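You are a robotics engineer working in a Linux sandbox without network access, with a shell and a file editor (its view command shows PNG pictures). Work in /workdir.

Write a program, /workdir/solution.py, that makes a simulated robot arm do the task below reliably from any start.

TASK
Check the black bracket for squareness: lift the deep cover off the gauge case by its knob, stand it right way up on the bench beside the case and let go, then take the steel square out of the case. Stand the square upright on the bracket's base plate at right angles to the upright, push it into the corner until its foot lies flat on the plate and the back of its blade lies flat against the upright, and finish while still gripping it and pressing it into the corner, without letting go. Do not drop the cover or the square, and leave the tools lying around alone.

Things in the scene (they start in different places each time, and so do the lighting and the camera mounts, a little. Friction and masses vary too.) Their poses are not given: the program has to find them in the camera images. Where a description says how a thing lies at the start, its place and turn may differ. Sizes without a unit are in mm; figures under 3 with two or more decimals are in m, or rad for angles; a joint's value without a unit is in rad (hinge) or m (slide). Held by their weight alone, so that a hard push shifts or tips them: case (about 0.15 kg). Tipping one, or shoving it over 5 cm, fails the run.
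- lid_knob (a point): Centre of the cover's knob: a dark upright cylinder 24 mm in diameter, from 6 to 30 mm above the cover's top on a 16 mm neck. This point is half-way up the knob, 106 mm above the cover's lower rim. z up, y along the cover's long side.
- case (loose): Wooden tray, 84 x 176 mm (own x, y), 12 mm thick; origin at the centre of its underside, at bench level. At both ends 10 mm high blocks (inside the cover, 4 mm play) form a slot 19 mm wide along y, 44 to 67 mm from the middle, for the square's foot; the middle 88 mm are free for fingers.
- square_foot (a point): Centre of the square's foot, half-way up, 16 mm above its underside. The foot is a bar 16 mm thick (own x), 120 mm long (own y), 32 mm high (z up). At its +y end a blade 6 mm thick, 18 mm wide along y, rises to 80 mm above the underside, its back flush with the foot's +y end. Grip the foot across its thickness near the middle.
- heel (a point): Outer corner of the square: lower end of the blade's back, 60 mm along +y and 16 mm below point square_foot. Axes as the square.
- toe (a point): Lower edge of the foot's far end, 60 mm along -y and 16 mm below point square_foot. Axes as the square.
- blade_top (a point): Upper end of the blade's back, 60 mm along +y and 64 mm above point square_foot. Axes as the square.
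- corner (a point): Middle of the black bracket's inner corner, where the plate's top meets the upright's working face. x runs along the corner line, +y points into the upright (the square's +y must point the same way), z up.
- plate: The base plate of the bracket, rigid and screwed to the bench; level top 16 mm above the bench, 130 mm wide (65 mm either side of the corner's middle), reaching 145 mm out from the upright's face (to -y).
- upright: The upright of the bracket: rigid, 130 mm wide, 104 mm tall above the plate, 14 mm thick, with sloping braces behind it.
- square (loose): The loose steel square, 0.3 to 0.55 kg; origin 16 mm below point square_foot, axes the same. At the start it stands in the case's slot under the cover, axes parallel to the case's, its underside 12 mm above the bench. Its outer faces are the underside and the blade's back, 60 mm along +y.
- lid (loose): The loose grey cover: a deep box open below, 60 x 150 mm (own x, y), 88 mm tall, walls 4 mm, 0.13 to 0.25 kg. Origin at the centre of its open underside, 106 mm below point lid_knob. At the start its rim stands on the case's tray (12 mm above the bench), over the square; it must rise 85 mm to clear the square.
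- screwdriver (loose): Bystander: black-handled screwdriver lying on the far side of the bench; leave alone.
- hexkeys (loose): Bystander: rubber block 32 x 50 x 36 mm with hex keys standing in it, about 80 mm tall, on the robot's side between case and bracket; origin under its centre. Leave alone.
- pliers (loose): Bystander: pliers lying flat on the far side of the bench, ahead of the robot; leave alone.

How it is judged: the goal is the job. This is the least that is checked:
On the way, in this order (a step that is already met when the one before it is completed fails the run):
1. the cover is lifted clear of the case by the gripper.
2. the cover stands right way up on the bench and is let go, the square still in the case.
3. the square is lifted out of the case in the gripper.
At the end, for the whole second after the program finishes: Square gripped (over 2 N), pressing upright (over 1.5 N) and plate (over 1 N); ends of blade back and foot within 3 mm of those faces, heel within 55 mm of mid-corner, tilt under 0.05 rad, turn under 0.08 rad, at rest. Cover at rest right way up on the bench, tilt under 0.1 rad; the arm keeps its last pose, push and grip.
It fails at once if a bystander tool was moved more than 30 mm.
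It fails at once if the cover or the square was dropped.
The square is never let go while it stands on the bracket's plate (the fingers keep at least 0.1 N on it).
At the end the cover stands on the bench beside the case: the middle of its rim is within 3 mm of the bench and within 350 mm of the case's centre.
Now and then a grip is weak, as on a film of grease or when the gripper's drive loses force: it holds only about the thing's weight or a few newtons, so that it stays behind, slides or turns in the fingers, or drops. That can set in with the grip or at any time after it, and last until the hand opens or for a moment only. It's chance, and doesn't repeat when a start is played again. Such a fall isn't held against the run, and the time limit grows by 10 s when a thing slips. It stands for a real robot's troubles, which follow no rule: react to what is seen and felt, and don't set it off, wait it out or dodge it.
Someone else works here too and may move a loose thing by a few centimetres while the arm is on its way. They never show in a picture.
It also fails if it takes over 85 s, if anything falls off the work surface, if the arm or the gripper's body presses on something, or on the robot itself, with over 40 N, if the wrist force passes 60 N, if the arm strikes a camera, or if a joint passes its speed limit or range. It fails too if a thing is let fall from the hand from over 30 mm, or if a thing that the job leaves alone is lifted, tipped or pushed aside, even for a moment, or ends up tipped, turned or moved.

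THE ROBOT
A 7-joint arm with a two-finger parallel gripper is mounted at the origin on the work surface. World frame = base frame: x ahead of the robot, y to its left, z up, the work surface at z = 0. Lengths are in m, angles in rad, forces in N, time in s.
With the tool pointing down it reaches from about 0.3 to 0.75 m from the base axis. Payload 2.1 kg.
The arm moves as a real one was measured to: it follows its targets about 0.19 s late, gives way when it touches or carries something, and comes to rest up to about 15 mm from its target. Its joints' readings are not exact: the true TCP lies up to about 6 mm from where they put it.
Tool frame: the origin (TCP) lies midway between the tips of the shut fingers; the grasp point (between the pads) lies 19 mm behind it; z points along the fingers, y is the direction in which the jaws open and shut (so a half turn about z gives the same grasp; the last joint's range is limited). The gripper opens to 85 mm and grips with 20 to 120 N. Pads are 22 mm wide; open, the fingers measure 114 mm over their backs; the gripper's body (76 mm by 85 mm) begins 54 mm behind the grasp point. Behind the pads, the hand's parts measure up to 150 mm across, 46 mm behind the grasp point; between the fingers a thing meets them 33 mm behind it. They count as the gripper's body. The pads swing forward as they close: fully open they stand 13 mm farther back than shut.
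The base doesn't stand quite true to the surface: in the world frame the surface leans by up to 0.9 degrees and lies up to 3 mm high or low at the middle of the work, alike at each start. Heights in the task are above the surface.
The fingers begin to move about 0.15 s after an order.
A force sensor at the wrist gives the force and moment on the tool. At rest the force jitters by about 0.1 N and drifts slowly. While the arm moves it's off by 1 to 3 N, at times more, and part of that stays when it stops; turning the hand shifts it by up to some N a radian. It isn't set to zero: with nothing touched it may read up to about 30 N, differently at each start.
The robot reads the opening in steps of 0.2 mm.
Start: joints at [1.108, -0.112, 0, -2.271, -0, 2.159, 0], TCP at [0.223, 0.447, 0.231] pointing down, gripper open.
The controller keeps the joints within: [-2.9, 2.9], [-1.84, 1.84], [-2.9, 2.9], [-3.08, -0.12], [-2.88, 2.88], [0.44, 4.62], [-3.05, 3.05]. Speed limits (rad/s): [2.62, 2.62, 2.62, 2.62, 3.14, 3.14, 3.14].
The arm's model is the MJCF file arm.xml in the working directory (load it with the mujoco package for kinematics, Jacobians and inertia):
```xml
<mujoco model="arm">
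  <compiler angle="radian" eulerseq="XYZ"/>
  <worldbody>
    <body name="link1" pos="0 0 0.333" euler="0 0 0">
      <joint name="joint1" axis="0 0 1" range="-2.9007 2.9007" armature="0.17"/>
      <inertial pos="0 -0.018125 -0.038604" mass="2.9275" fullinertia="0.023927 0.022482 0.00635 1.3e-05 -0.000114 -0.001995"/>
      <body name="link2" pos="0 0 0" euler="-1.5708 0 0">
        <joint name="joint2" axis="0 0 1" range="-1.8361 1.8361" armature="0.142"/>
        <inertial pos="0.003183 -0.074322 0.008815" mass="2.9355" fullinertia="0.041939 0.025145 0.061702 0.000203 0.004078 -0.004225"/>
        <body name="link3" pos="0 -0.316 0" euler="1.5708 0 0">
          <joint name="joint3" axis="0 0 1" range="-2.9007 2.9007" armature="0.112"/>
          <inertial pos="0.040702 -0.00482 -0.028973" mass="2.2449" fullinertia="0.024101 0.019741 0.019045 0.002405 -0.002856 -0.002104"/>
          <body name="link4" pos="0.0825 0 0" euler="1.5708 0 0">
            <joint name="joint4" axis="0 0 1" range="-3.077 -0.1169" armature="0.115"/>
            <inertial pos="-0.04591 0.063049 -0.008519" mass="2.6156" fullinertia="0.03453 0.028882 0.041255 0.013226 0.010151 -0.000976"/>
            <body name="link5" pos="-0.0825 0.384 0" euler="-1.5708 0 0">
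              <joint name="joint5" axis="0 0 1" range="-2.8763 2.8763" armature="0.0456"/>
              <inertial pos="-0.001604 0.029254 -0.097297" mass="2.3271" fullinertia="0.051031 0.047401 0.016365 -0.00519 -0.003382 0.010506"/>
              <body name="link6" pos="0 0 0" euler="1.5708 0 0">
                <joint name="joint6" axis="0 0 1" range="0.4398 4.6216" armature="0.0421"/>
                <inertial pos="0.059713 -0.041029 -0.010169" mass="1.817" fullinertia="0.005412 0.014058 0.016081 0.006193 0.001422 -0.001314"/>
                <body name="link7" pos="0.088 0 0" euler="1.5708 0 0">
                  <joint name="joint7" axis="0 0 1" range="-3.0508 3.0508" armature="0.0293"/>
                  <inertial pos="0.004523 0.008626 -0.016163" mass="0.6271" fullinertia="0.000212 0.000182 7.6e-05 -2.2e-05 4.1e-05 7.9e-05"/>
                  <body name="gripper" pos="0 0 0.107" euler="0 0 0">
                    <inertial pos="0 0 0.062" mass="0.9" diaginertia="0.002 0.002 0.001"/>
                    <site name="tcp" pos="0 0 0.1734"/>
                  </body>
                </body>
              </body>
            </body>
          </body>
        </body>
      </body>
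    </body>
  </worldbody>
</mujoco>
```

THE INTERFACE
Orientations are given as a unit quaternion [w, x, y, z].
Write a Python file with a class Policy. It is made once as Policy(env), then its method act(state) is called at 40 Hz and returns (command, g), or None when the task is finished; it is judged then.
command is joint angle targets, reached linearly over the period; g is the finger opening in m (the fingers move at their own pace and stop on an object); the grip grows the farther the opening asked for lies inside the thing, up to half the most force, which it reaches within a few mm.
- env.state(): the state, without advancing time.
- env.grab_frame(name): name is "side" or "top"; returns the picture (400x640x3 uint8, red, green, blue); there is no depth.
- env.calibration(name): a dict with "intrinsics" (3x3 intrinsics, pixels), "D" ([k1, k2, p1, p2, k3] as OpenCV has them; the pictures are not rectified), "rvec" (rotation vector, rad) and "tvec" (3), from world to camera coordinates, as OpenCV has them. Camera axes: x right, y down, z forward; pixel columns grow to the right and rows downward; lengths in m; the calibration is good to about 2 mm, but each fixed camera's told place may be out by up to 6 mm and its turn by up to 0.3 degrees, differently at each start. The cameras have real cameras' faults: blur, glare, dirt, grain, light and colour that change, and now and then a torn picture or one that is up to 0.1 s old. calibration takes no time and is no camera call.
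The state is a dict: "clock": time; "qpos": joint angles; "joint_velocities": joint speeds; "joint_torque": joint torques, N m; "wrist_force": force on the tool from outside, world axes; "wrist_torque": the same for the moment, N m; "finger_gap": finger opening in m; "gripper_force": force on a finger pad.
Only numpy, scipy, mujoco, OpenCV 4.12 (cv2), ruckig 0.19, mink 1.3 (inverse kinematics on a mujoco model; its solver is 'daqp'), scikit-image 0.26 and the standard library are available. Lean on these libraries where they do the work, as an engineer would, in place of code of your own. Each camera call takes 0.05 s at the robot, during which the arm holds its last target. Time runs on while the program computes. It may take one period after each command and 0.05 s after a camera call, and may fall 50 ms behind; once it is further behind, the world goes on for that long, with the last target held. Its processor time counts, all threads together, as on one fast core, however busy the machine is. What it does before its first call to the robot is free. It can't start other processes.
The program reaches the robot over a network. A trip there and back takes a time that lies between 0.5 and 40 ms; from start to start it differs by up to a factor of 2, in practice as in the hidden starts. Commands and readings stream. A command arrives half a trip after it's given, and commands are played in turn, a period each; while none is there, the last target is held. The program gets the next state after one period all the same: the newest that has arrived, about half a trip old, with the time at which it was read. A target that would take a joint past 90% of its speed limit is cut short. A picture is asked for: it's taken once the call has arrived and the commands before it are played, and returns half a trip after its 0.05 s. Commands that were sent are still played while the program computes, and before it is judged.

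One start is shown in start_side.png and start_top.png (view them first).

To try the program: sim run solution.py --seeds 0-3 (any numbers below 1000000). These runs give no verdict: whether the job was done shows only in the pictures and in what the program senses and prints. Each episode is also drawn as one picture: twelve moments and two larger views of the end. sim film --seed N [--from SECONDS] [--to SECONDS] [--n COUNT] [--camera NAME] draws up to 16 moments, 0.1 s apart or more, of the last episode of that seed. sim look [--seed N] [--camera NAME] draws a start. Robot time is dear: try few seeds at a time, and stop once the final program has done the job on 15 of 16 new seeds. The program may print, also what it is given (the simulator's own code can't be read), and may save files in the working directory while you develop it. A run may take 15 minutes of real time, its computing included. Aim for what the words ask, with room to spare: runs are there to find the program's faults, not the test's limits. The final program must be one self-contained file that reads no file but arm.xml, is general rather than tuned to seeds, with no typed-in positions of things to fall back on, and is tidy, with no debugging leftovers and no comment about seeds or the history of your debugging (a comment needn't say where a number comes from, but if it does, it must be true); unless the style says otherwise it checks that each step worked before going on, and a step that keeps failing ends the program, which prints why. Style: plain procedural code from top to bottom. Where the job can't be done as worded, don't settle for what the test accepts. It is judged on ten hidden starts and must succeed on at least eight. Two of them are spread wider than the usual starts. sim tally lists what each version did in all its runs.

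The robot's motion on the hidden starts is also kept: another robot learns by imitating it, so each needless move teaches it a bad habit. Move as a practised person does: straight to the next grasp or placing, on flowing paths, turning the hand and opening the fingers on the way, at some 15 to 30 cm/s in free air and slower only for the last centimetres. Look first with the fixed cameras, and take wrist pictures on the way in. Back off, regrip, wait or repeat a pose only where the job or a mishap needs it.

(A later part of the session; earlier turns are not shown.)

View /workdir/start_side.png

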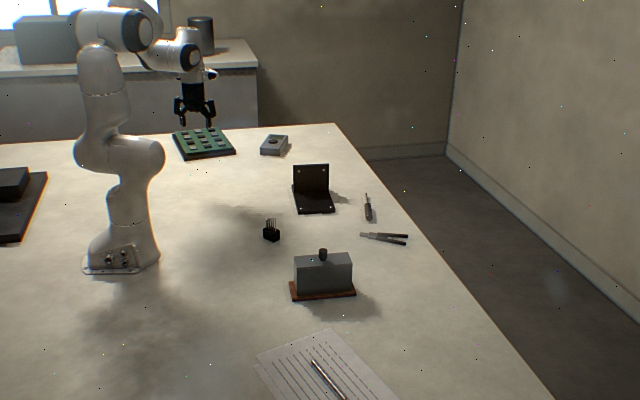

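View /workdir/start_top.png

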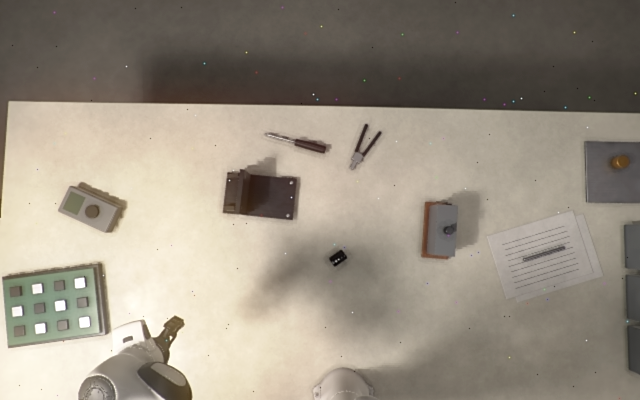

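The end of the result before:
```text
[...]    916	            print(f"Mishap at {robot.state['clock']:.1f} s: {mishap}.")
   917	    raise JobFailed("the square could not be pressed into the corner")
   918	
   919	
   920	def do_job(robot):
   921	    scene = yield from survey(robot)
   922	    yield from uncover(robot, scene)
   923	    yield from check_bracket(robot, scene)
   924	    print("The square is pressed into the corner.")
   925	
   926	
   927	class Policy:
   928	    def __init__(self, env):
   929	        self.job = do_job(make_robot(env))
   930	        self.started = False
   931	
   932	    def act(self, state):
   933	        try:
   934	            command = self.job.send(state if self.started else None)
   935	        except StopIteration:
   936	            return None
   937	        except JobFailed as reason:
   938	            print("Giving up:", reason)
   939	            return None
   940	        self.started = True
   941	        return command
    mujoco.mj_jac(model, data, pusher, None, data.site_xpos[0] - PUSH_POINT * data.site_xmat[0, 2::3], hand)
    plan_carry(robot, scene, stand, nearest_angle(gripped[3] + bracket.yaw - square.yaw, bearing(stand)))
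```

```bash
cd /workdir && cat -n solution.py | sed -n 1,480p
```

```bash
cd /workdir && cat -n solution.py | sed -n 481,945p
```

```text
     1	"""Uncover a steel square and press it into the corner of a bracket.
     2	
     3	Things are found by fitting box models to the edges in the two fixed cameras.
     4	Every function that takes robot time is a generator that yields one command per
     5	period; do_job, near the bottom, is the job from start to finish.
     6	A hand pose is [x, y, z, yaw, pitch] of the TCP; pitch is about the jaws' axis.
     7	"""
     8	import contextlib
     9	import itertools
    10	from collections import deque
    11	from types import SimpleNamespace
    12	
    13	import cv2
    14	import mink
    15	import mujoco
    16	import numpy as np
    17	from scipy.signal.windows import hann
    18	from scipy.spatial.transform import Rotation
    19	
    20	cv2.setNumThreads(1)
    21	
    22	
    23	class Mishap(Exception):
    24	    """A step went wrong and may be tried again."""
    25	
    26	
    27	class JobFailed(Exception):
    28	    """The job cannot go on."""
    29	
    30	
    31	def turn(yaw):
    32	    c, s = np.cos(yaw), np.sin(yaw)
    33	    return np.array([[c, -s, 0], [s, c, 0], [0, 0, 1]])
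    34	
    35	
    36	def nearest_angle(angle, to, period=2 * np.pi):
    37	    return angle + period * np.round((to - angle) / period)
    38	
    39	
    40	def bearing(place):
    41	    return np.arctan2(place[1], place[0])
    42	
    43	
    44	def distance(a, b):
    45	    """Distance along the bench."""
    46	    return np.linalg.norm(a[..., :2] - b[..., :2], axis=-1)
    47	
    48	
    49	# ---------------------------------------------------------------- the things
    50	
    51	TRAY_TOP = 0.012
    52	PLATE_TOP = 0.016
    53	KNOB_GRIP = 0.095           # TCP above the cover's rim when the knob is held
    54	FOOT_GRIP = 0.008           # TCP above the square's underside when the foot is held
    55	HEEL = 0.060                # from the middle of the foot to the blade's back
    56	KNOB = SimpleNamespace(name="cover", width=0.024, opening=0.068, weight=1.9)
    57	FOOT = SimpleNamespace(name="square", width=0.016, opening=0.056, weight=4.2)
    58	
    59	
    60	def make_model(boxes, spacing, grip=0.0):
    61	    """Points along the edges of boxes given as (x0, x1, y0, y1, z0, z1) in mm.
    62	
    63	    grip is the TCP's height over the model's origin for picking the thing up.
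    64	    """
    65	    boxes = np.reshape(boxes, (-1, 3, 2)) / 1000
    66	    points, tangents = [], []
    67	    for box, axis in itertools.product(boxes, range(3)):
    68	        count = max(1, round(np.ptp(box[axis]) / spacing))
    69	        spans = list(box)
    70	        spans[axis] = box[axis, 0] + np.ptp(box[axis]) * (np.arange(count) + 0.5) / count
    71	        points += itertools.product(*spans)
    72	        tangents += [np.eye(3)[axis]] * (4 * count)
    73	    return SimpleNamespace(boxes=boxes, points=np.array(points), tangents=np.array(tangents),
    74	                           top=boxes[:, 2, 1].max(), grip=grip, lean=np.eye(3))
    75	
    76	
    77	def leaning(cover, tilt):
    78	    """A cover's model tilted by a rotation vector; its origin stays under the knob, at ground level."""
    79	    lean = Rotation.from_rotvec(tilt).as_matrix()
    80	    knob = lean @ (0, 0, cover.grip)
    81	    ground = (cover.points @ lean.T)[:, 2].min()
    82	    origin = lean.T @ (knob[0], knob[1], ground)
    83	    return SimpleNamespace(boxes=cover.boxes - origin[:, None], points=cover.points - origin,
    84	                           tangents=cover.tangents, top=cover.top - ground,
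    85	                           grip=knob[2] - ground + 0.004, lean=lean)
    86	
    87	
    88	def on_tray(boxes):
    89	    return [(-42, 42, -88, 88, 0, 12)] + [np.add(box, (0, 0, 0, 0, 12, 12)) for box in boxes]
    90	
    91	
    92	COVER_BOXES = [(-30, 30, -75, 75, 0, 88), (-10.5, 10.5, -10.5, 10.5, 94, 118)]
    93	SQUARE_BOXES = [(-8, 8, -60, 60, 0, 32), (-3, 3, 42, 60, 32, 80)]
    94	COVER = make_model(COVER_BOXES, 0.008, KNOB_GRIP)
    95	FALLEN_COVERS = [COVER] + [leaning(COVER, tilt) for tilt in ((0, 0.2, 0), (0, 0.4, 0), (0.25, 0, 0))]
    96	SQUARE = make_model(SQUARE_BOXES, 0.005, 0.014)     # gripped high: the tray may be close by
    97	BLADE = make_model(SQUARE_BOXES[1:], 0.003)
    98	SHUT_CASE = make_model(on_tray(COVER_BOXES), 0.008, TRAY_TOP + KNOB_GRIP)
    99	OPEN_CASE = make_model(on_tray(SQUARE_BOXES), 0.006, TRAY_TOP + FOOT_GRIP)
   100	BRACKET = make_model([(-65, 65, -145, 75, 0, 16), (-65, 65, 0, 14, 16, 120)], 0.008)
   101	HEX_BLOCK = make_model([(-16, 16, -25, 25, 0, 36)], 0.004)
   102	
   103	
   104	# -------------------------------------------------------------------- seeing
   105	
   106	SEEN = 0.42                 # least edge agreement of a thing that is really there
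   107	FAINTLY_SEEN = 0.25         # the same for a half-hidden cover, or bare steel on the pale bench
   108	WELL_SEEN = 0.52            # the same for a large thing in plain view
   109	HALF_ROUND = np.linspace(0, np.pi, 20, endpoint=False)
   110	ALL_ROUND = np.r_[HALF_ROUND - np.pi, HALF_ROUND]
   111	
   112	
   113	def make_camera(calibration):
   114	    matrix = np.array(calibration["intrinsics"])
   115	    rotation = cv2.Rodrigues(np.array(calibration["rvec"]))[0]
   116	    offset = np.array(calibration["tvec"])
   117	    maps = cv2.initUndistortRectifyMap(matrix, np.array(calibration["D"]), None, matrix,
   118	                                       (640, 400), cv2.CV_32FC1)
   119	    return SimpleNamespace(linear=matrix @ rotation, offset=matrix @ offset, maps=maps,
   120	                           eye=-rotation.T @ offset, focal=matrix[0, 0])
   121	
   122	
   123	def project(camera, points):
   124	    rays = points @ camera.linear.T + camera.offset
   125	    return rays[..., :2] / rays[..., 2:]
   126	
   127	
   128	def sample(image, pixels):
   129	    return cv2.remap(image, pixels.astype(np.float32), None, cv2.INTER_LINEAR)
   130	
   131	
   132	def make_view(camera, frame, arm):
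   133	    """Edge maps of a picture, blank where the arm (a chain of balls) is in the way.
   134	
   135	    tensor is the colour structure tensor; field is the edges' direction as a
   136	    doubled-angle vector, of length near 1 on any clear edge.
   137	    """
   138	    image = cv2.remap(frame, *camera.maps, cv2.INTER_LINEAR, borderMode=cv2.BORDER_REPLICATE)
   139	    tone = cv2.GaussianBlur(np.sqrt(image.astype(np.float32) + 8), (0, 0), 0.6)
   140	    gx, gy = cv2.Sobel(tone, -1, 1, 0, scale=0.125), cv2.Sobel(tone, -1, 0, 1, scale=0.125)
   141	    xx, yy, xy = (cv2.transform(part, np.ones((1, 3))) for part in (gx * gx, gy * gy, gx * gy))
   142	    floor = 0.04 + 4 * float(np.median((xx + yy)[::4, ::4]))
   143	    clear = np.ones(xx.shape, np.float32)
   144	    for *centre, radius in arm:
   145	        size = camera.focal * radius / np.linalg.norm(centre - camera.eye)
   146	        cv2.circle(clear, project(camera, np.array(centre)).astype(int).tolist(), int(size), 0, -1)
   147	    scale = clear / (xx + yy + floor)
   148	    return SimpleNamespace(camera=camera, tone=tone, clear=clear, floor=floor,
   149	                           tensor=cv2.merge([xx * clear, yy * clear, xy * clear]),
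   150	                           field=cv2.merge([(xx - yy) * scale, 2 * xy * scale]))
   151	
   152	
   153	def drop_old_edges(view, earlier):
   154	    """Blank those edges of a view that an earlier view from the same camera has too."""
   155	    alike = (view.field * earlier.field).sum(2, keepdims=True)
   156	    new = 1 - (alike / ((view.field ** 2).sum(2, keepdims=True) + 1e-3)).clip(0, 1)
   157	    view.field, view.tensor = view.field * new, view.tensor * new
   158	
   159	
   160	def visible_edges(model, camera, place, yaw):
   161	    """The model's unhidden edge points: world place, pixel, normal in the picture, weight."""
   162	    rotation = turn(yaw) @ model.lean
   163	    rays = rotation.T @ (camera.eye - place) - model.points + 1e-9
   164	    near = (model.boxes[:, None, :, 0] + 2e-4 - model.points) / rays
   165	    far = (model.boxes[:, None, :, 1] - 2e-4 - model.points) / rays
   166	    hidden = np.maximum(near, far).min(2) > np.minimum(near, far).max(2).clip(0)
   167	    shown = ~hidden.any(0)
   168	    points = model.points[shown] @ rotation.T + place
   169	    pixels = project(camera, points)
   170	    along = project(camera, points + 1e-3 * model.tangents[shown] @ rotation.T) - pixels
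   171	    length = np.linalg.norm(along, axis=1) + 1e-12
   172	    return points, pixels, along[:, ::-1] * (-1, 1) / length[:, None], length / length.max()
   173	
   174	
   175	def agreement(found, normals, weights):
   176	    """Weighted sum of how well samples of a view's field line up with a model's edges."""
   177	    nx, ny = normals.T
   178	    template = np.c_[nx * nx - ny * ny, 2 * nx * ny] * weights[:, None]
   179	    return found.reshape(len(found), -1) @ template.ravel().astype(np.float32)
   180	
   181	
   182	def match(views, model, place, yaw, shifts=((0, 0), (0, 0))):
   183	    """Mean edge agreement of a model at a pose; edges behind the arm count for little."""
   184	    matched = in_sight = 0
   185	    for view, shift in zip(views, shifts):
   186	        _, pixels, normals, weights = visible_edges(model, view.camera, place, yaw)
   187	        pixels = pixels[None] + shift
   188	        matched += agreement(sample(view.field, pixels), normals, weights)[0]
   189	        in_sight += weights @ sample(view.clear, pixels)[0].clip(0.3)
   190	    return matched / in_sight
   191	
   192	
   193	def disc(radius, step):
   194	    """Level offsets on a grid, within a radius."""
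   195	    ticks = step * np.arange(-(radius // step), radius // step + 1)
   196	    offsets = np.array(list(itertools.product(ticks, ticks, [0])))
   197	    return offsets[np.linalg.norm(offsets, axis=1) <= radius]
   198	
   199	
   200	def score_grid(views, model, centre, offsets, yaws, blur):
   201	    """Edge agreement of the model at every yaw (rows) and offset (columns)."""
   202	    scores = np.zeros((len(yaws), len(offsets)))
   203	    for view in views:
   204	        camera = view.camera
   205	        field = cv2.GaussianBlur(view.field, (0, 0), blur)
   206	        moves = (offsets @ camera.linear.T).astype(np.float32)
   207	        for row, yaw in zip(scores, yaws):
   208	            edges = visible_edges(model, camera, centre, yaw)
   209	            points, _, normals, weights = (part[::3] for part in edges)
   210	            rays = (points @ camera.linear.T + camera.offset).astype(np.float32)
   211	            u, v, depth = (moves[:, None, i] + rays[:, i] for i in range(3))
   212	            found = cv2.remap(field, u / depth, v / depth, cv2.INTER_NEAREST)
   213	            row += agreement(found, normals, weights / weights.sum())
   214	    return scores
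   215	
   216	
   217	def line_up(views, model, place, yaw, slack):
   218	    """The yaw near this one, and each picture's shift in pixels, at which the edges match best."""
   219	    trials = disc(1.5 + 2 * slack, 1.0)[:, :2]
   220	    yaws = yaw + np.linspace(-0.08, 0.08, 5)
   221	    scores = np.zeros((len(yaws), len(views), len(trials)))
   222	    for (i, angle), (j, view) in itertools.product(enumerate(yaws), enumerate(views)):
   223	        _, pixels, normals, weights = visible_edges(model, view.camera, place, angle)
   224	        found = sample(view.field, pixels + trials[:, None])
   225	        scores[i, j] = agreement(found, normals, weights / weights.sum())
   226	    scores -= 1e-4 * (trials ** 2).sum(1)
   227	    best = scores.max(2).sum(1).argmax()
   228	    return yaws[best], trials[scores[best].argmax(1)]
   229	
   230	
   231	def edge_offsets(view, pixels, normals, reach):
   232	    """Distance along each normal to the likeliest edge, and that edge's clarity."""
   233	    steps = np.arange(-reach - 0.5, reach + 0.51, 0.5)
   234	    tensor = sample(view.tensor, pixels[:, None] + steps[:, None] * normals[:, None])
   235	    xx, yy, xy = np.moveaxis(tensor, 2, 0)
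   236	    nx, ny = normals[:, :1], normals[:, 1:]
   237	    across = (xx * nx * nx + yy * ny * ny + 2 * xy * nx * ny).clip(0)
   238	    clarity = (2 * across - xx - yy).clip(0) / (xx + yy + view.floor)
   239	    slope = np.sqrt(across)
   240	    peaks = (slope[:, 1:-1] >= slope[:, :-2]) & (slope[:, 1:-1] > slope[:, 2:])
   241	    merit = peaks * clarity[:, 1:-1] * np.exp(-0.5 * (steps[1:-1] / reach) ** 2)
   242	    rows, best = np.arange(len(pixels)), merit.argmax(1)
   243	    a, b, c = (slope[rows, best + i] for i in range(3))
   244	    fraction = np.clip((a - c) / np.minimum(a - 2 * b + c, -1e-9), -1, 1)
   245	    return steps[best + 1] + 0.25 * fraction, merit[rows, best]
   246	
   247	
   248	def refine(views, model, place, yaw, slack):
   249	    """Robust fit of x, y and yaw; each picture may be off by some `slack` pixels."""
   250	    place = place.copy()
   251	    yaw, shifts = line_up(views, model, place, yaw, slack)
   252	    for reach in (2.5, 2, 1.5, 1.5):
   253	        stiffness = np.diag(np.r_[100, 100, 1, np.full(shifts.size, slack ** -2)])
   254	        pull = np.r_[0, 0, 0, -shifts.ravel() / slack ** 2]
   255	        for i, view in enumerate(views):
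   256	            points, pixels, normals, weights = visible_edges(model, view.camera, place, yaw)
   257	            jacobian = np.zeros((len(points), len(pull)))
   258	            for j, way in enumerate((*np.eye(3)[:2], np.cross((0, 0, 1), points - place))):
   259	                moved = project(view.camera, points + 1e-4 * way) - pixels
   260	                jacobian[:, j] = (moved * normals).sum(1) / 1e-4
   261	            jacobian[:, 3 + 2 * i:5 + 2 * i] = normals
   262	            errors, clarity = edge_offsets(view, pixels + shifts[i], normals, reach)
   263	            trust = 0.2 * weights * clarity / (1 + (2 * errors / reach) ** 2)
   264	            stiffness += jacobian.T @ (trust[:, None] * jacobian)
   265	            pull += jacobian.T @ (trust * errors)
   266	        change = np.linalg.solve(stiffness, pull)
   267	        place[:2] += change[:2]
   268	        yaw += change[2]
   269	        shifts += change[3:].reshape(-1, 2)
   270	    return SimpleNamespace(model=model, place=place, yaw=yaw, shifts=shifts,
   271	                           score=match(views, model, place, yaw, shifts))
   272	
   273	
   274	def best_of(fits):
   275	    return max(fits, key=lambda fit: fit.score)
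   276	
   277	
   278	def find(views, model, centre, radius, yaws, tries, slack=0.4):
   279	    """The model's best fit within a radius of a place, at that place's height."""
   280	    step = 0.012 if radius > 0.15 else 0.005
   281	    offsets = disc(radius, step)
   282	    scores = score_grid(views, model, centre, offsets, yaws, blur=170 * step)
   283	    fits = []
   284	    for _ in range(tries):
   285	        i, j = np.unravel_index(scores.argmax(), scores.shape)
   286	        fits.append(refine(views, model, centre + offsets[j], yaws[i], slack))
   287	        close = distance(offsets, offsets[j]) < 1.5 * step
   288	        scores[np.ix_(abs(yaws - yaws[i]) < 0.25, close)] = -np.inf
   289	    return best_of(fits)
   290	
   291	
   292	def find_near(views, model, last):
   293	    """The model's best fit within a few centimetres of where a thing last was."""
   294	    return find(views, model, last.place, 0.07, last.yaw + np.linspace(-0.36, 0.36, 7), 2)
   295	
   296	
   297	def track(views, thing):
   298	    """The same thing if it has stayed put, or a new fit if it has clearly been moved.
   299	
   300	    Only the case is followed: from the side, a square on its own is too easily mistaken.
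   301	    """
   302	    if thing.model is not SHUT_CASE and thing.model is not OPEN_CASE:
   303	        return thing
   304	    fit = find_near(views, thing.model, thing)
   305	    moved = distance(fit.place, thing.place) > 0.008 or abs(fit.yaw - thing.yaw) > 0.12
   306	    stayed = match(views, thing.model, thing.place, thing.yaw)
   307	    return fit if moved and fit.score > max(SEEN, stayed + 0.08) else thing
   308	
   309	
   310	def underside(square):
   311	    """The middle of the square's underside, whether it was found in its case or alone."""
   312	    return square.place + (0, 0, TRAY_TOP if square.model is OPEN_CASE else 0)
   313	
   314	
   315	def blade_yaw(views, square):
   316	    """Of a square's two possible yaws, the one with the blade at its +y end.
   317	
   318	    The blade shows by its edges and, from above, by a top as bright as the foot's.
   319	    """
   320	    top, place = views[0], underside(square)
   321	    strips = np.linspace([(0, 0.047, 0.08), (0, -0.03, 0.032)], [(0, 0.055, 0.08), (0, 0.03, 0.032)], 5)
   322	
   323	    def evidence(angle):
   324	        pixels = project(top.camera, strips @ turn(angle).T + place)
   325	        blade, foot = np.log(sample(top.tone, pixels).mean(0))
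   326	        unlike = np.linalg.norm(blade - foot) * sample(top.clear, pixels).min()
   327	        return sum(match([view], BLADE, place, angle) for view in views) - 0.8 * unlike
   328	
   329	    return max((square.yaw, square.yaw + np.pi), key=evidence)
   330	
   331	
   332	# -------------------------------------------------------------------- moving
   333	
   334	PERIOD = 0.025
   335	DELAY = 0.135               # from a command until the readings show it acting
   336	FAST, CARRY, CAREFUL, SLOW, CREEP = 0.28, 0.22, 0.12, 0.06, 0.03
   337	TURN_RATE, PITCH_RATE = 1.3, 0.8
   338	SMOOTHING = hann(22)[1:-1] / hann(22).sum()
   339	SENSOR = 0.28               # the wrist moment is given about a point this far behind the TCP
   340	PUSH_POINT = 0.04           # pushes act this far behind the TCP, which drives the heel home
   341	READING_ERROR = np.array([-0.0045, 0.003, -0.001])  # of the TCP, measured: outward, leftward, up
   342	
   343	# The arm acts as springs and dampers at the joints and at the flange, plus dry friction.
   344	JOINT_SPRING = np.diag([40, 30, 50, 25, 35, 25, 10])
   345	JOINT_DAMPER = np.diag([4, 6, 5, 5, 3, 2, 1])
   346	FLANGE_SPRING = np.diag([400, 400, 400, 15, 15, 15])
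   347	FLANGE_DAMPER = np.diag([37, 37, 37, 2, 2, 2])
   348	JOINT_FRICTION = np.array([0.55, 0.95, 0.5, 0.8, 0.3, 0.58, 0.37])
   349	
   350	
   351	def make_robot(env):
   352	    """The robot's working state.
   353	
   354	    route holds the poses still to come, one a period, and trail the latest ones
   355	    played; the hand follows the trail's smoothed mean, which rounds every corner.
   356	    push is a force that the hand is to exert, held the thing that it should have.
   357	    """
   358	    model = mujoco.MjModel.from_xml_path("arm.xml")
   359	    robot = SimpleNamespace(
   360	        env=env, model=model, data=mujoco.MjData(model), state=env.state(),
   361	        cameras={name: make_camera(env.calibration(name)) for name in ("top", "side")},
   362	        ik=mink.Configuration(model), limits=[mink.ConfigurationLimit(model, 0.5, 0.05)],
   363	        reach=mink.FrameTask("tcp", "site", 1.0, 0.3),
   364	        posture=mink.PostureTask(model, [0, 0, 0.005, 0, 0, 0, 0]),
   365	        route=deque(), trail=deque(maxlen=len(SMOOTHING)), history=deque(maxlen=20),
   366	        wrenches=deque(maxlen=20), poses=deque(maxlen=20),
   367	        opening=0.085, held=None, push=np.zeros(3), trim=np.zeros(7))
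   368	    robot.posture.set_target(robot.state["qpos"])
   369	    robot.ik.update(robot.state["qpos"])
   370	    halt(robot, hand_pose(robot))
   371	    return robot
   372	
   373	
   374	def hand_rotation(pose):
   375	    return Rotation.from_euler("xyz", [np.pi, pose[4], pose[3]]).as_matrix()
   376	
   377	
   378	def hand_pose(robot):
   379	    """The pose that the hand really has."""
   380	    q = robot.data.qpos[:] = robot.state["qpos"]
   381	    mujoco.mj_kinematics(robot.model, robot.data)
   382	    _, pitch, yaw = Rotation.from_matrix(robot.data.site_xmat[0].reshape(3, 3)).as_euler("xyz")
   383	    read = robot.data.site_xpos[0]
   384	    place = read + turn(bearing(read)) @ READING_ERROR
   385	    return np.r_[place, nearest_angle(yaw, q[0] + q[2] - q[6]), pitch]
   386	
   387	
   388	def planned_pose(robot):
   389	    return SMOOTHING @ robot.trail
   390	
   391	
   392	def route_end(robot):
   393	    return (robot.route or robot.trail)[-1]
   394	
   395	
   396	def periods_left(robot):
   397	    """Periods until the planned motion has come to rest."""
   398	    return len(robot.route) + sum(not np.array_equal(pose, route_end(robot)) for pose in robot.trail)
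   399	
   400	
   401	def solve_joints(robot, pose):
   402	    rotation = mink.SO3.from_matrix(hand_rotation(pose))
   403	    read = pose[:3] - turn(bearing(pose)) @ READING_ERROR
   404	    robot.reach.set_target(mink.SE3.from_rotation_and_translation(rotation, read))
   405	    for _ in range(2):
   406	        change = mink.solve_ik(robot.ik, [robot.reach, robot.posture], 1.0, "daqp", 1e-6,
   407	                               limits=robot.limits)
   408	        robot.ik.integrate_inplace(change, 1.0)
   409	    return robot.ik.q
   410	
   411	
   412	def halt(robot, pose):
   413	    """Drop the planned motion and hold this pose."""
   414	    robot.route.clear()
   415	    robot.trail.extend([pose] * len(SMOOTHING))
   416	    robot.joints, robot.speeds = solve_joints(robot, pose), np.zeros(7)
   417	    robot.history.clear()
   418	    robot.history.append((robot.state["clock"], *robot.joints))
   419	
   420	
   421	def head_for(robot, pose, speed=FAST):
   422	    """Add a straight stretch to the route."""
   423	    start = route_end(robot)
   424	    change = abs(pose - start)
   425	    seconds = max(np.linalg.norm(change[:3]) / speed, change[3] / TURN_RATE, change[4] / PITCH_RATE)
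   426	    robot.route.extend(np.linspace(start, pose, int(np.ceil(seconds / PERIOD)) + 1)[1:])
   427	
   428	
   429	def tick(robot, lead=0.0, servo=True):
   430	    """One period: advance the plan and command the joint targets that make the arm follow it."""
   431	    model, data, clock = robot.model, robot.data, robot.state["clock"]
   432	    periods = 1
   433	    if abs(robot.speeds).max() > 0.01:
   434	        periods = int(np.clip(round((clock - robot.history[-1][0]) / PERIOD), 1, 5))
   435	    for _ in range(periods):
   436	        robot.trail.append(robot.route.popleft() if robot.route else robot.trail[-1])
   437	    joints = solve_joints(robot, planned_pose(robot))
   438	    speeds = (joints - robot.joints) / (periods * PERIOD)
   439	    accelerations = ((speeds - robot.speeds) / (periods * PERIOD)).clip(-5, 5)
   440	    robot.joints, robot.speeds = joints, speeds
   441	
   442	    robot.history.append((clock, *joints))
   443	    times, *past = np.transpose(robot.history)
   444	    error = [np.interp(clock - DELAY, times, joint) for joint in past] - robot.state["qpos"]
   445	    error = servo * error.clip(-0.02, 0.02)
   446	    robot.trim = (robot.trim + 2.0 * PERIOD * error).clip(-0.04, 0.04)
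   447	
   448	    data.qpos[:] = joints
   449	    mujoco.mj_forward(model, data)
   450	    hand = model.body("gripper").id
   451	    flange, pusher, inertia = np.zeros((6, 7)), np.zeros((3, 7)), np.zeros(7)
   452	    mujoco.mj_jacBody(model, data, flange[:3], flange[3:], hand)
   453	    mujoco.mj_jac(model, data, pusher, None, data.site_xpos[0] - PUSH_POINT * data.site_xmat[0, 2::3], hand)
   454	    mujoco.mj_mulM(model, data, inertia, accelerations)
   455	    torque = (inertia + (JOINT_DAMPER + flange.T @ FLANGE_DAMPER @ flange) @ speeds
   456	              + JOINT_FRICTION * np.tanh(speeds / 0.015) + pusher.T @ robot.push)
   457	    stretch = np.linalg.solve(JOINT_SPRING + flange.T @ FLANGE_SPRING @ flange, torque)
   458	    command = joints + lead * speeds + stretch + robot.trim + 0.5 * error
   459	    robot.state = yield command.clip(*model.jnt_range.T), robot.opening
   460	
   461	    robot.wrenches.append(np.r_[robot.state["wrist_force"], robot.state["wrist_torque"]])
   462	    robot.poses.append(hand_pose(robot))
   463	    if robot.held and robot.state["finger_gap"] < robot.held.width - 0.006:
   464	        name, robot.held, robot.push = robot.held.name, None, np.zeros(3)
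   465	        halt(robot, planned_pose(robot))
   466	        raise Mishap(f"the {name} slipped out of the fingers")
   467	
   468	
   469	def wait(robot, seconds):
   470	    for _ in range(round(seconds / PERIOD)):
   471	        yield from tick(robot)
   472	
   473	
   474	def wrench(robot, count):
   475	    """The mean of the latest wrist readings."""
   476	    return np.mean(list(robot.wrenches)[-count:], axis=0)
   477	
   478	
   479	def usual_wrench(robot):
   480	    """The wrist reading over the last half second, whatever brief touch it holds."""
```

```text
   481	    return np.median(robot.wrenches, axis=0)
   482	
   483	
   484	def hand_velocity(robot):
   485	    return (robot.poses[-1] - robot.poses[-3]) / (2 * PERIOD)
   486	
   487	
   488	def follow(robot, until=0):
   489	    """Play the route until so many periods of motion are left; stop on running into something."""
   490	    while periods_left(robot) > until:
   491	        yield from tick(robot)
   492	        latest = np.median(list(robot.wrenches)[-3:], axis=0)
   493	        if np.linalg.norm((latest - usual_wrench(robot))[:3]) > 11:
   494	            halt(robot, hand_pose(robot))
   495	            yield from wait(robot, 0.4)
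   496	            raise Mishap("the hand ran into something")
   497	
   498	
   499	def feel_way(robot, way, rest, force):
   500	    """Play the route; True if something stops the hand along `way`. rest is the free wrist reading."""
   501	    while periods_left(robot):
   502	        yield from tick(robot)
   503	        resistance = (rest - wrench(robot, 2))[:3] @ way
   504	        stalled = hand_velocity(robot)[:3] @ way < 0.012
   505	        if resistance > force + (0 if stalled else 7):
   506	            halt(robot, hand_pose(robot))
   507	            return True
   508	    return False
   509	
   510	
   511	def arm_balls(robot):
   512	    """Balls (x, y, z, radius) that cover the arm from the elbow to the fingers."""
   513	    tcp = hand_pose(robot)[:3]
   514	    places = [robot.data.body(name).xpos for name in ("link4", "link5", "link7", "gripper")]
   515	    chain = np.c_[places + [tcp], (0.09, 0.10, 0.06, 0.055, 0.02)]
   516	    return np.vstack([np.linspace(a, b, 6) for a, b in zip(chain, chain[1:])])
   517	
   518	
   519	def look(robot, *names):
   520	    """Take pictures; the target is set ahead so that a moving arm coasts on meanwhile."""
   521	    views = []
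   522	    for name in names:
   523	        yield from tick(robot, lead=0.04)
   524	        frame = robot.env.grab_frame(name)
   525	        robot.state = robot.env.state()
   526	        views.append(make_view(robot.cameras[name], frame, arm_balls(robot)))
   527	    return views
   528	
   529	
   530	def close_on(robot, handle):
   531	    robot.opening = 0.0
   532	    gaps = deque(maxlen=5)
   533	    for _ in range(60):
   534	        yield from tick(robot)
   535	        gaps.append(robot.state["finger_gap"])
   536	        if len(gaps) == gaps.maxlen and gaps[-1] < handle.opening - 0.005 and np.ptp(gaps) < 0.0005:
   537	            break
   538	    if abs(gaps[-1] - handle.width) > 0.005:
   539	        raise Mishap(f"the fingers missed the {handle.name}")
   540	    halt(robot, hand_pose(robot))
   541	    robot.held, robot.push = handle, np.array([0, 0, handle.weight])
   542	
   543	
   544	def let_go(robot, opening):
   545	    """Open the fingers; returns as soon as they are off what they held."""
   546	    robot.opening, robot.held, robot.push = opening, None, np.zeros(3)
   547	    wide_enough = min(robot.state["finger_gap"] + 0.004, opening - 0.002)
   548	    for _ in range(40):
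   549	        yield from tick(robot)
   550	        if robot.state["finger_gap"] > wide_enough:
   551	            return
   552	    raise JobFailed("the fingers do not open")
   553	
   554	
   555	def pose_at(place, height, yaw, pitch=0.0):
   556	    return np.array([place[0], place[1], height, yaw, pitch])
   557	
   558	
   559	def rise_to(robot, height, speed=FAST):
   560	    here = route_end(robot)
   561	    if here[2] < height:
   562	        head_for(robot, pose_at(here, height, *here[3:]), speed)
   563	
   564	
   565	# ----------------------------------------------------------------- the steps
   566	
   567	ATTEMPTS = 4
   568	OVERHEAD = 0.135            # clears everything that stands on the bench
   569	DOWN = np.array([0, 0, -1.0])
   570	
   571	
   572	def survey(robot):
   573	    """Find the case, the bracket and the hex keys, and map the clutter on the bench."""
   574	    ahead = np.array([0.45, 0, 0])
   575	    for _ in range(ATTEMPTS):
   576	        views = yield from look(robot, "top", "side")
   577	        case = find(views, SHUT_CASE, ahead, 0.5, HALF_ROUND, 5, slack=1.5)
   578	        bracket = find(views, BRACKET, ahead, 0.58, ALL_ROUND, 7, slack=1.5)
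   579	        if min(case.score, bracket.score) > WELL_SEEN:
   580	            break
   581	    else:
   582	        raise JobFailed("the cameras do not show the case and the bracket")
   583	    # Shift the two cameras' pictures so that they agree on where the case is.
   584	    for view, (du, dv) in zip(views, case.shifts):
   585	        shift, camera = np.array([[1, 0, du], [0, 1, dv], [0, 0, 1]]), view.camera
   586	        camera.linear, camera.offset = shift @ camera.linear, shift @ camera.offset
   587	    near_side = 0.7 * (case.place + bracket.place) / 2
   588	    keys = find(views, HEX_BLOCK, near_side, 0.2, HALF_ROUND, 4, slack=1.0)
   589	    edges = views[0].tensor[..., 0] + views[0].tensor[..., 1]
   590	    clutter = cv2.blur(edges / (edges + 10 * views[0].floor), (3, 3))
   591	    return SimpleNamespace(case=case, bracket=bracket, keys=keys, clutter=clutter,
   592	                           cover=None, square=None, backdrop=None)
   593	
   594	
   595	def beside(thing, places):
   596	    """Whether a cover or square at these places leaves the hand room at the thing."""
   597	    across, along, _ = abs((places - thing.place) @ turn(thing.yaw)).T
   598	    return (across > 0.125) | (along > 0.2)
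   599	
   600	
   601	def free_spot(robot, scene, near):
   602	    """A bare patch of bench near a place, where a thing neither hides nor crowds the rest."""
   603	    case, bracket = scene.case, scene.bracket
   604	    spots = near * (1, 1, 0) + disc(0.6 if scene.cover else 0.3, 0.015)
   605	    reach = np.linalg.norm(spots, axis=1)
   606	    fit = (reach > 0.35) & (reach < 0.7) & beside(case, spots)
   607	    fit &= distance(spots, scene.keys.place) > 0.15
   608	    if scene.cover:         # for the square: clear of the cover, and out beyond the plate's end
   609	        fit &= beside(scene.cover, spots) & ((bracket.place - spots) @ turn(bracket.yaw)[:, 1] > 0.23)
   610	    else:                   # for the cover: out of the square's way to the bracket
   611	        fit &= (spots - case.place) @ (bracket.place - case.place) < 0
   612	    if not fit.any():
   613	        raise JobFailed("there is no free place on the bench")
   614	    spots, reach = spots[fit], reach[fit]
   615	    patch = disc(1, 0.12) * (0.065, 0.115, 0) @ turn(case.yaw).T
   616	    clutter = sample(scene.clutter, project(robot.cameras["top"], spots[:, None] + patch)).mean(1)
   617	    sideways = turn(bearing(case.place - robot.cameras["side"].eye))[:, 1]
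   618	    hiding = (0.14 - abs((spots - case.place) @ sideways)).clip(0)
   619	    return spots[np.argmin(distance(spots, near) + 0.3 * reach + 1.5 * clutter + hiding)]
   620	
   621	
   622	def jaws_across(yaw, place):
   623	    """The hand's yaw for gripping across a thing of this yaw, with the wrist least turned."""
   624	    return nearest_angle(yaw + np.pi / 2, bearing(place), np.pi)
   625	
   626	
   627	def plan_approach(robot, thing, clear):
   628	    """Route the hand over a thing, no lower than `clear`, and down to its grip."""
   629	    yaw, grip = jaws_across(thing.yaw, thing.place), thing.place[2] + thing.model.grip
   630	    rise_to(robot, clear)
   631	    head_for(robot, pose_at(thing.place, clear, yaw))
   632	    head_for(robot, pose_at(thing.place, min(grip + 0.04, clear), yaw), CARRY)
   633	    head_for(robot, pose_at(thing.place, grip, yaw), CAREFUL)
   634	
   635	
   636	def grasp(robot, thing, handle):
   637	    """Reach for a thing, watching it on the way in, and grip it. Returns where it was."""
   638	    clear = max(OVERHEAD, thing.place[2] + thing.model.top + 0.03)
   639	    robot.opening = handle.opening
   640	    plan_approach(robot, thing, clear)
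   641	    for _ in range(40):
   642	        yield from follow(robot, until=np.clip(periods_left(robot) - 10, 8, 64))
   643	        arriving = periods_left(robot) <= 8
   644	        views = yield from look(robot, "side")
   645	        seen = track(views, thing)
   646	        if seen is not thing:
   647	            seen = track(views + (yield from look(robot, "top")), thing)
   648	        if seen is not thing:
   649	            print(f"The {handle.name} has been moved; following it.")
   650	            thing = seen
   651	            robot.route.clear()
   652	            if robot.trail[-1][2] < clear - 0.005:
   653	                halt(robot, planned_pose(robot))
   654	            plan_approach(robot, thing, clear)
   655	        elif arriving:
   656	            yield from close_on(robot, handle)
   657	            return thing
   658	    raise Mishap(f"the {handle.name} does not stay put")
   659	
   660	
   661	def lower_onto(robot, height):
   662	    """Finish the route and go on down until the load stands, with the TCP at about this height.
   663	
   664	    Returns the wrist reading from just before the touch.
   665	    """
   666	    over = route_end(robot)
   667	    head_for(robot, pose_at(over, height + 0.008, *over[3:]), SLOW)
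   668	    head_for(robot, pose_at(over, height - 0.025, *over[3:]), CREEP)
   669	    while periods_left(robot) and np.linalg.norm((hand_pose(robot) - over)[:3]) > 0.008:
   670	        yield from follow(robot, until=periods_left(robot) - 1)
   671	    if not (yield from feel_way(robot, DOWN, usual_wrench(robot), 3.5)):
   672	        raise Mishap(f"the {robot.held.name} met nothing to stand on")
   673	    return usual_wrench(robot)
   674	
   675	
   676	def press(robot, force, rest):
   677	    """Press the square on with a force, pivoting the hand until the square lies flat.
   678	
   679	    rest is the free wrist reading. Returns False if the fingers slide on the square.
   680	    """
   681	    lift = -FOOT.weight * DOWN
   682	    tolerance = min(1.5, 0.17 * np.linalg.norm(force))
   683	    start = hand_pose(robot)
   684	    halt(robot, start)
   685	    steady, last_tip, rate, top_rate = 0, 0, 0.03, 0.11
   686	    for _ in range(300):
   687	        pose = hand_pose(robot)
   688	        if np.linalg.norm((pose - start)[:3]) > 0.004 + 0.11 * abs(pose[4] - start[4]):
   689	            robot.push = lift
   690	            halt(robot, pose)
   691	            yield from wait(robot, 0.4)
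   692	            return False
   693	        felt, torque = np.split(rest - wrench(robot, 4), 2)
   694	        _, jaws, fingers = hand_rotation(pose).T
   695	        moment = (torque - np.cross((SENSOR - PUSH_POINT) * fingers, felt)) @ jaws
   696	        tip = np.sign(moment) if abs(moment) > 0.3 else 0
   697	        lacking = robot.push - lift - felt
   698	        lacking -= (lacking @ jaws) * jaws
   699	        still = np.linalg.norm(hand_velocity(robot)[:3]) < 0.002
   700	        pressing = np.allclose(robot.push, lift + force) and np.linalg.norm(lacking) < tolerance
   701	        steady = steady + 1 if still and pressing and not tip else 0
   702	        if steady > 8:
   703	            return True
   704	        if abs(pose[4]) > 0.4:
   705	            break
   706	        # Pivot ever faster while the square stands on one end, but slowly once it has passed flat.
   707	        if tip * last_tip < 0:
   708	            top_rate = 0.03
   709	        rate, last_tip = min(rate + 0.002 * abs(tip), top_rate), tip or last_tip
   710	        robot.push = robot.push + (lift + force - robot.push).clip(-0.6, 0.6)
   711	        halt(robot, route_end(robot) + PERIOD * np.r_[0.0025 * lacking.clip(-5, 5), 0, rate * tip])
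   712	        yield from tick(robot, servo=False)
   713	    raise Mishap("the square does not come to lie flat")
   714	
   715	
   716	def level(robot, height, rest):
   717	    """Press a square flat onto what it stands on; sliding fingers stop with the TCP at this height."""
   718	    for _ in range(5):
   719	        if (yield from press(robot, 12 * DOWN, rest)) or route_end(robot)[2] < height + 0.003:
   720	            return
   721	
   722	
   723	def set_cover_down(robot, scene):
   724	    """Lift the gripped cover clear of the square, stand it beside the case and let go."""
   725	    start = route_end(robot)
   726	    high = max(TRAY_TOP + KNOB_GRIP + 0.115, start[2] + 0.02)
   727	    spot = free_spot(robot, scene, scene.case.place)
   728	    yaw = nearest_angle(scene.case.yaw + np.pi / 2, start[3], np.pi)
   729	    rise_to(robot, high)
   730	    head_for(robot, pose_at(0.85 * spot + 0.15 * start[:3], high - 0.012, yaw))
   731	    head_for(robot, pose_at(spot, KNOB_GRIP + 0.06, yaw))
   732	    head_for(robot, pose_at(spot, KNOB_GRIP + 0.025, yaw), CAREFUL)
   733	    yield from lower_onto(robot, KNOB_GRIP)
   734	    yield from let_go(robot, FOOT.opening)
   735	    return SimpleNamespace(place=spot, yaw=scene.case.yaw)
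   736	
   737	
   738	def plan_carry(robot, scene, goal, yaw):
   739	    """Route the square to over a place: low and curving round the hex keys, or else above them."""
   740	    start = route_end(robot)
   741	    share = np.linspace(0, 1, 9)[:, None]
   742	    line = start + share * (pose_at(goal, 0, yaw, start[4]) - start)
   743	    outward = np.r_[turn(bearing(goal - start[:3]))[:, 1], 0, 0]
   744	    outward *= np.sign(outward @ start)
   745	    path, height = line, OVERHEAD
   746	    for bulge in np.arange(0, 0.16, 0.01) if scene.keys.score > SEEN else ():
   747	        curve = line + bulge * np.sin(np.pi * share) * outward
   748	        if (distance(curve, scene.keys.place).min() > 0.125
   749	                and distance(curve[1:], scene.cover.place).min() > 0.14):
   750	            path, height = curve, 0.055
   751	            break
   752	    rise_to(robot, FOOT_GRIP + height, CAREFUL)
   753	    for pose in path[1:]:
   754	        head_for(robot, pose_at(pose, FOOT_GRIP + height, *pose[3:]), CARRY)
   755	    head_for(robot, pose_at(goal, FOOT_GRIP + 0.045, yaw, start[4]), CAREFUL)
   756	
   757	
   758	def seat_square(robot, scene):
   759	    """Stand the gripped square on the plate, slide it up to the upright and press it home."""
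   760	    bracket, square, gripped = scene.bracket, scene.square, route_end(robot)
   761	    inward = turn(bracket.yaw)[:, 1]
   762	    stand = bracket.place - (HEEL + 0.028) * inward
   763	    plan_carry(robot, scene, stand, nearest_angle(gripped[3] + bracket.yaw - square.yaw, bearing(stand)))
   764	    height = PLATE_TOP + gripped[2] - underside(square)[2]
   765	    rest = yield from lower_onto(robot, height)
   766	    if route_end(robot)[2] > height + 0.0035:
   767	        print("The square has shifted in the fingers; levelling it on the plate.")
   768	        yield from level(robot, height, rest)
   769	
   770	    robot.push = -FOOT.weight * DOWN + 4 * DOWN
   771	    here = route_end(robot)
   772	    gap = (bracket.place - here[:3]) @ inward - HEEL
   773	    head_for(robot, here + np.r_[0.012 * inward, 0, 0], SLOW)
   774	    head_for(robot, here + np.r_[(gap + 0.016) * inward, 0, 0], CREEP)
   775	    firm = yield from feel_way(robot, inward, rest, 5)
   776	    firm = firm or (route_end(robot) - hand_pose(robot))[:3] @ inward > 0.002
   777	    for force in (8, 6, 3) if firm else (3,):
   778	        if (yield from press(robot, force * inward + max(force, FOOT.weight) * DOWN, rest)):
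   779	            break
   780	        print("The fingers slide on the square; pressing more lightly.")
   781	    else:
   782	        raise JobFailed("the grip is too weak to press, and the square may not be let go on the plate")
   783	    gap = (bracket.place - hand_pose(robot)[:3]) @ inward - HEEL
   784	    if gap > 0.02:
   785	        raise Mishap("the square has stopped short of the upright")
   786	    if gap < -0.02:
   787	        raise JobFailed("the hand has slid so far along the square that it may touch the upright")
   788	
   789	
   790	# ------------------------------------------------------------ after a mishap
   791	
   792	def back_off(robot, handle, height):
   793	    """Open the hand, draw it back along the fingers and up, and let things settle."""
   794	    yield from let_go(robot, handle.opening)
   795	    here = route_end(robot)
   796	    if here[2] < height - 0.04:
   797	        head_for(robot, here - np.r_[0.04 * hand_rotation(here)[:, 2], 0, 0], CARRY)
   798	    rise_to(robot, height, CARRY)
   799	    yield from wait(robot, 0.5)
   800	    yield from follow(robot, until=8)
   801	
   802	
   803	def look_from_aside(robot):
   804	    """Draw the hand up and back, out of the cameras' way, and take both pictures."""
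   805	    here = route_end(robot)
   806	    rise_to(robot, 0.2)
   807	    head_for(robot, pose_at(0.32 * here / np.linalg.norm(here[:2]), 0.24, bearing(here)))
   808	    yield from follow(robot)
   809	    return (yield from look(robot, "top", "side"))
   810	
   811	
   812	def lies_over(thing, place):
   813	    """Whether a place lies over the tray or the plate, which is its model's first box."""
   814	    (left, right), (front, back), _ = thing.model.boxes[0]
   815	    x, y, _ = (place - thing.place) @ turn(thing.yaw)
   816	    return left < x < right and front < y < back
   817	
   818	
   819	def find_fallen(views, scene, models, lost_at, yaws):
   820	    """The best fit of any of the models near where a thing was lost, on whatever is there."""
   821	    fits = [find(views, model, np.r_[lost_at[:2], height], 0.13, yaws, 3)
   822	            for model in models for height in (0, TRAY_TOP)]
   823	    return best_of(fit for fit in fits if fit.place[2] == 0
   824	                   or lies_over(scene.case, fit.place) or lies_over(scene.bracket, fit.place))
   825	
   826	
   827	def find_shut_case(views, scene):
   828	    """The case, if the cover is on it."""
   829	    case = best_of(find_near(views, model, scene.case) for model in (SHUT_CASE, OPEN_CASE))
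   830	    return case if case.model is SHUT_CASE and case.score > SEEN else None
   831	
   832	
   833	def find_cover_again(robot, scene):
   834	    lost_at = route_end(robot)
   835	    yield from back_off(robot, KNOB, 0.16)
   836	    cover = find_shut_case((yield from look(robot, "top", "side")), scene)
   837	    if cover is None:
   838	        views = yield from look_from_aside(robot)
   839	        cover = find_fallen(views, scene, FALLEN_COVERS, lost_at, ALL_ROUND)
   840	    if cover.score < SEEN:
   841	        raise JobFailed("the cover is not standing anywhere in sight; it may have tipped over")
   842	    return cover
   843	
   844	
   845	def find_square_again(robot, scene):
   846	    last, lost_at = scene.square, route_end(robot)
   847	    yield from back_off(robot, FOOT, OVERHEAD)
   848	    if last.model is OPEN_CASE and distance(lost_at, last.place) < 0.12:
   849	        views = yield from look(robot, "top", "side")
   850	        square = find_near(views, OPEN_CASE, last)
   851	        if match(views, SQUARE, underside(square), square.yaw, square.shifts) > SEEN:
   852	            return square
   853	    views = yield from look_from_aside(robot)
   854	    for view, backdrop in zip(views, scene.backdrop):
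   855	        drop_old_edges(view, backdrop)
   856	    yaw = last.yaw + lost_at[3] - jaws_across(last.yaw, last.place)
   857	    square = find_fallen(views, scene, [SQUARE], lost_at, yaw + np.linspace(-0.8, 0.8, 17))
   858	    if square.score < FAINTLY_SEEN:
   859	        raise JobFailed("the square is not standing anywhere in sight; it may have tipped over")
   860	    return square
   861	
   862	
   863	def stand_square_on_bench(robot, scene):
   864	    """Put the square down for a fresh grip, since it must not be let go on the plate."""
   865	    here = route_end(robot)
   866	    robot.push = -FOOT.weight * DOWN
   867	    head_for(robot, here + np.r_[-0.02 * turn(scene.bracket.yaw)[:2, 1], 0.015, 0, 0], SLOW)
   868	    spot = free_spot(robot, scene, here[:3])
   869	    plan_carry(robot, scene, spot, jaws_across(scene.case.yaw, spot))
   870	    rest = yield from lower_onto(robot, FOOT_GRIP)
   871	    with contextlib.suppress(Mishap):       # it rights itself when let go
   872	        yield from level(robot, FOOT_GRIP, rest)
   873	
   874	
   875	# ------------------------------------------------------------------- the job
   876	
   877	def uncover(robot, scene):
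   878	    """Get the cover to stand beside the case, and find the square in the open case."""
   879	    cover = scene.case
   880	    for attempt in range(ATTEMPTS):
   881	        try:
   882	            if not robot.held:
   883	                if attempt:
   884	                    cover = yield from find_cover_again(robot, scene)
   885	                if cover.model is not COVER or not beside(scene.case, cover.place):
   886	                    cover = yield from grasp(robot, cover, KNOB)
   887	                if cover.model is SHUT_CASE:
   888	                    scene.case = cover
   889	            if robot.held:
   890	                cover = yield from set_cover_down(robot, scene)
   891	            rise_to(robot, OVERHEAD)
   892	            views = yield from look(robot, "top", "side")
   893	            cover, case = find_near(views, COVER, cover), find_near(views, OPEN_CASE, scene.case)
   894	            if cover.score < FAINTLY_SEEN or case.score < SEEN:
   895	                raise Mishap("the cover is not to be seen standing beside the open case")
   896	            case.yaw = blade_yaw(views, case)
   897	            scene.cover, scene.case, scene.square, scene.backdrop = cover, case, case, views
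   898	            return
   899	        except Mishap as mishap:
   900	            print(f"Mishap at {robot.state['clock']:.1f} s: {mishap}.")
   901	    raise JobFailed("the cover could not be stood beside the case")
   902	
   903	
   904	def check_bracket(robot, scene):
   905	    """Get the square pressed into the bracket's corner."""
   906	    for attempt in range(ATTEMPTS):
   907	        try:
   908	            if robot.held:
   909	                yield from stand_square_on_bench(robot, scene)
   910	            if attempt:
   911	                scene.square = yield from find_square_again(robot, scene)
   912	            scene.square = yield from grasp(robot, scene.square, FOOT)
   913	            yield from seat_square(robot, scene)
   914	            return
   915	        except Mishap as mishap:
   916	            print(f"Mishap at {robot.state['clock']:.1f} s: {mishap}.")
   917	    raise JobFailed("the square could not be pressed into the corner")
   918	
   919	
   920	def do_job(robot):
   921	    scene = yield from survey(robot)
   922	    yield from uncover(robot, scene)
   923	    yield from check_bracket(robot, scene)
   924	    print("The square is pressed into the corner.")
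   925	
   926	
   927	class Policy:
   928	    def __init__(self, env):
   929	        self.job = do_job(make_robot(env))
   930	        self.started = False
   931	
   932	    def act(self, state):
   933	        try:
   934	            command = self.job.send(state if self.started else None)
   935	        except StopIteration:
   936	            return None
   937	        except JobFailed as reason:
   938	            print("Giving up:", reason)
   939	            return None
   940	        self.started = True
   941	        return command
```

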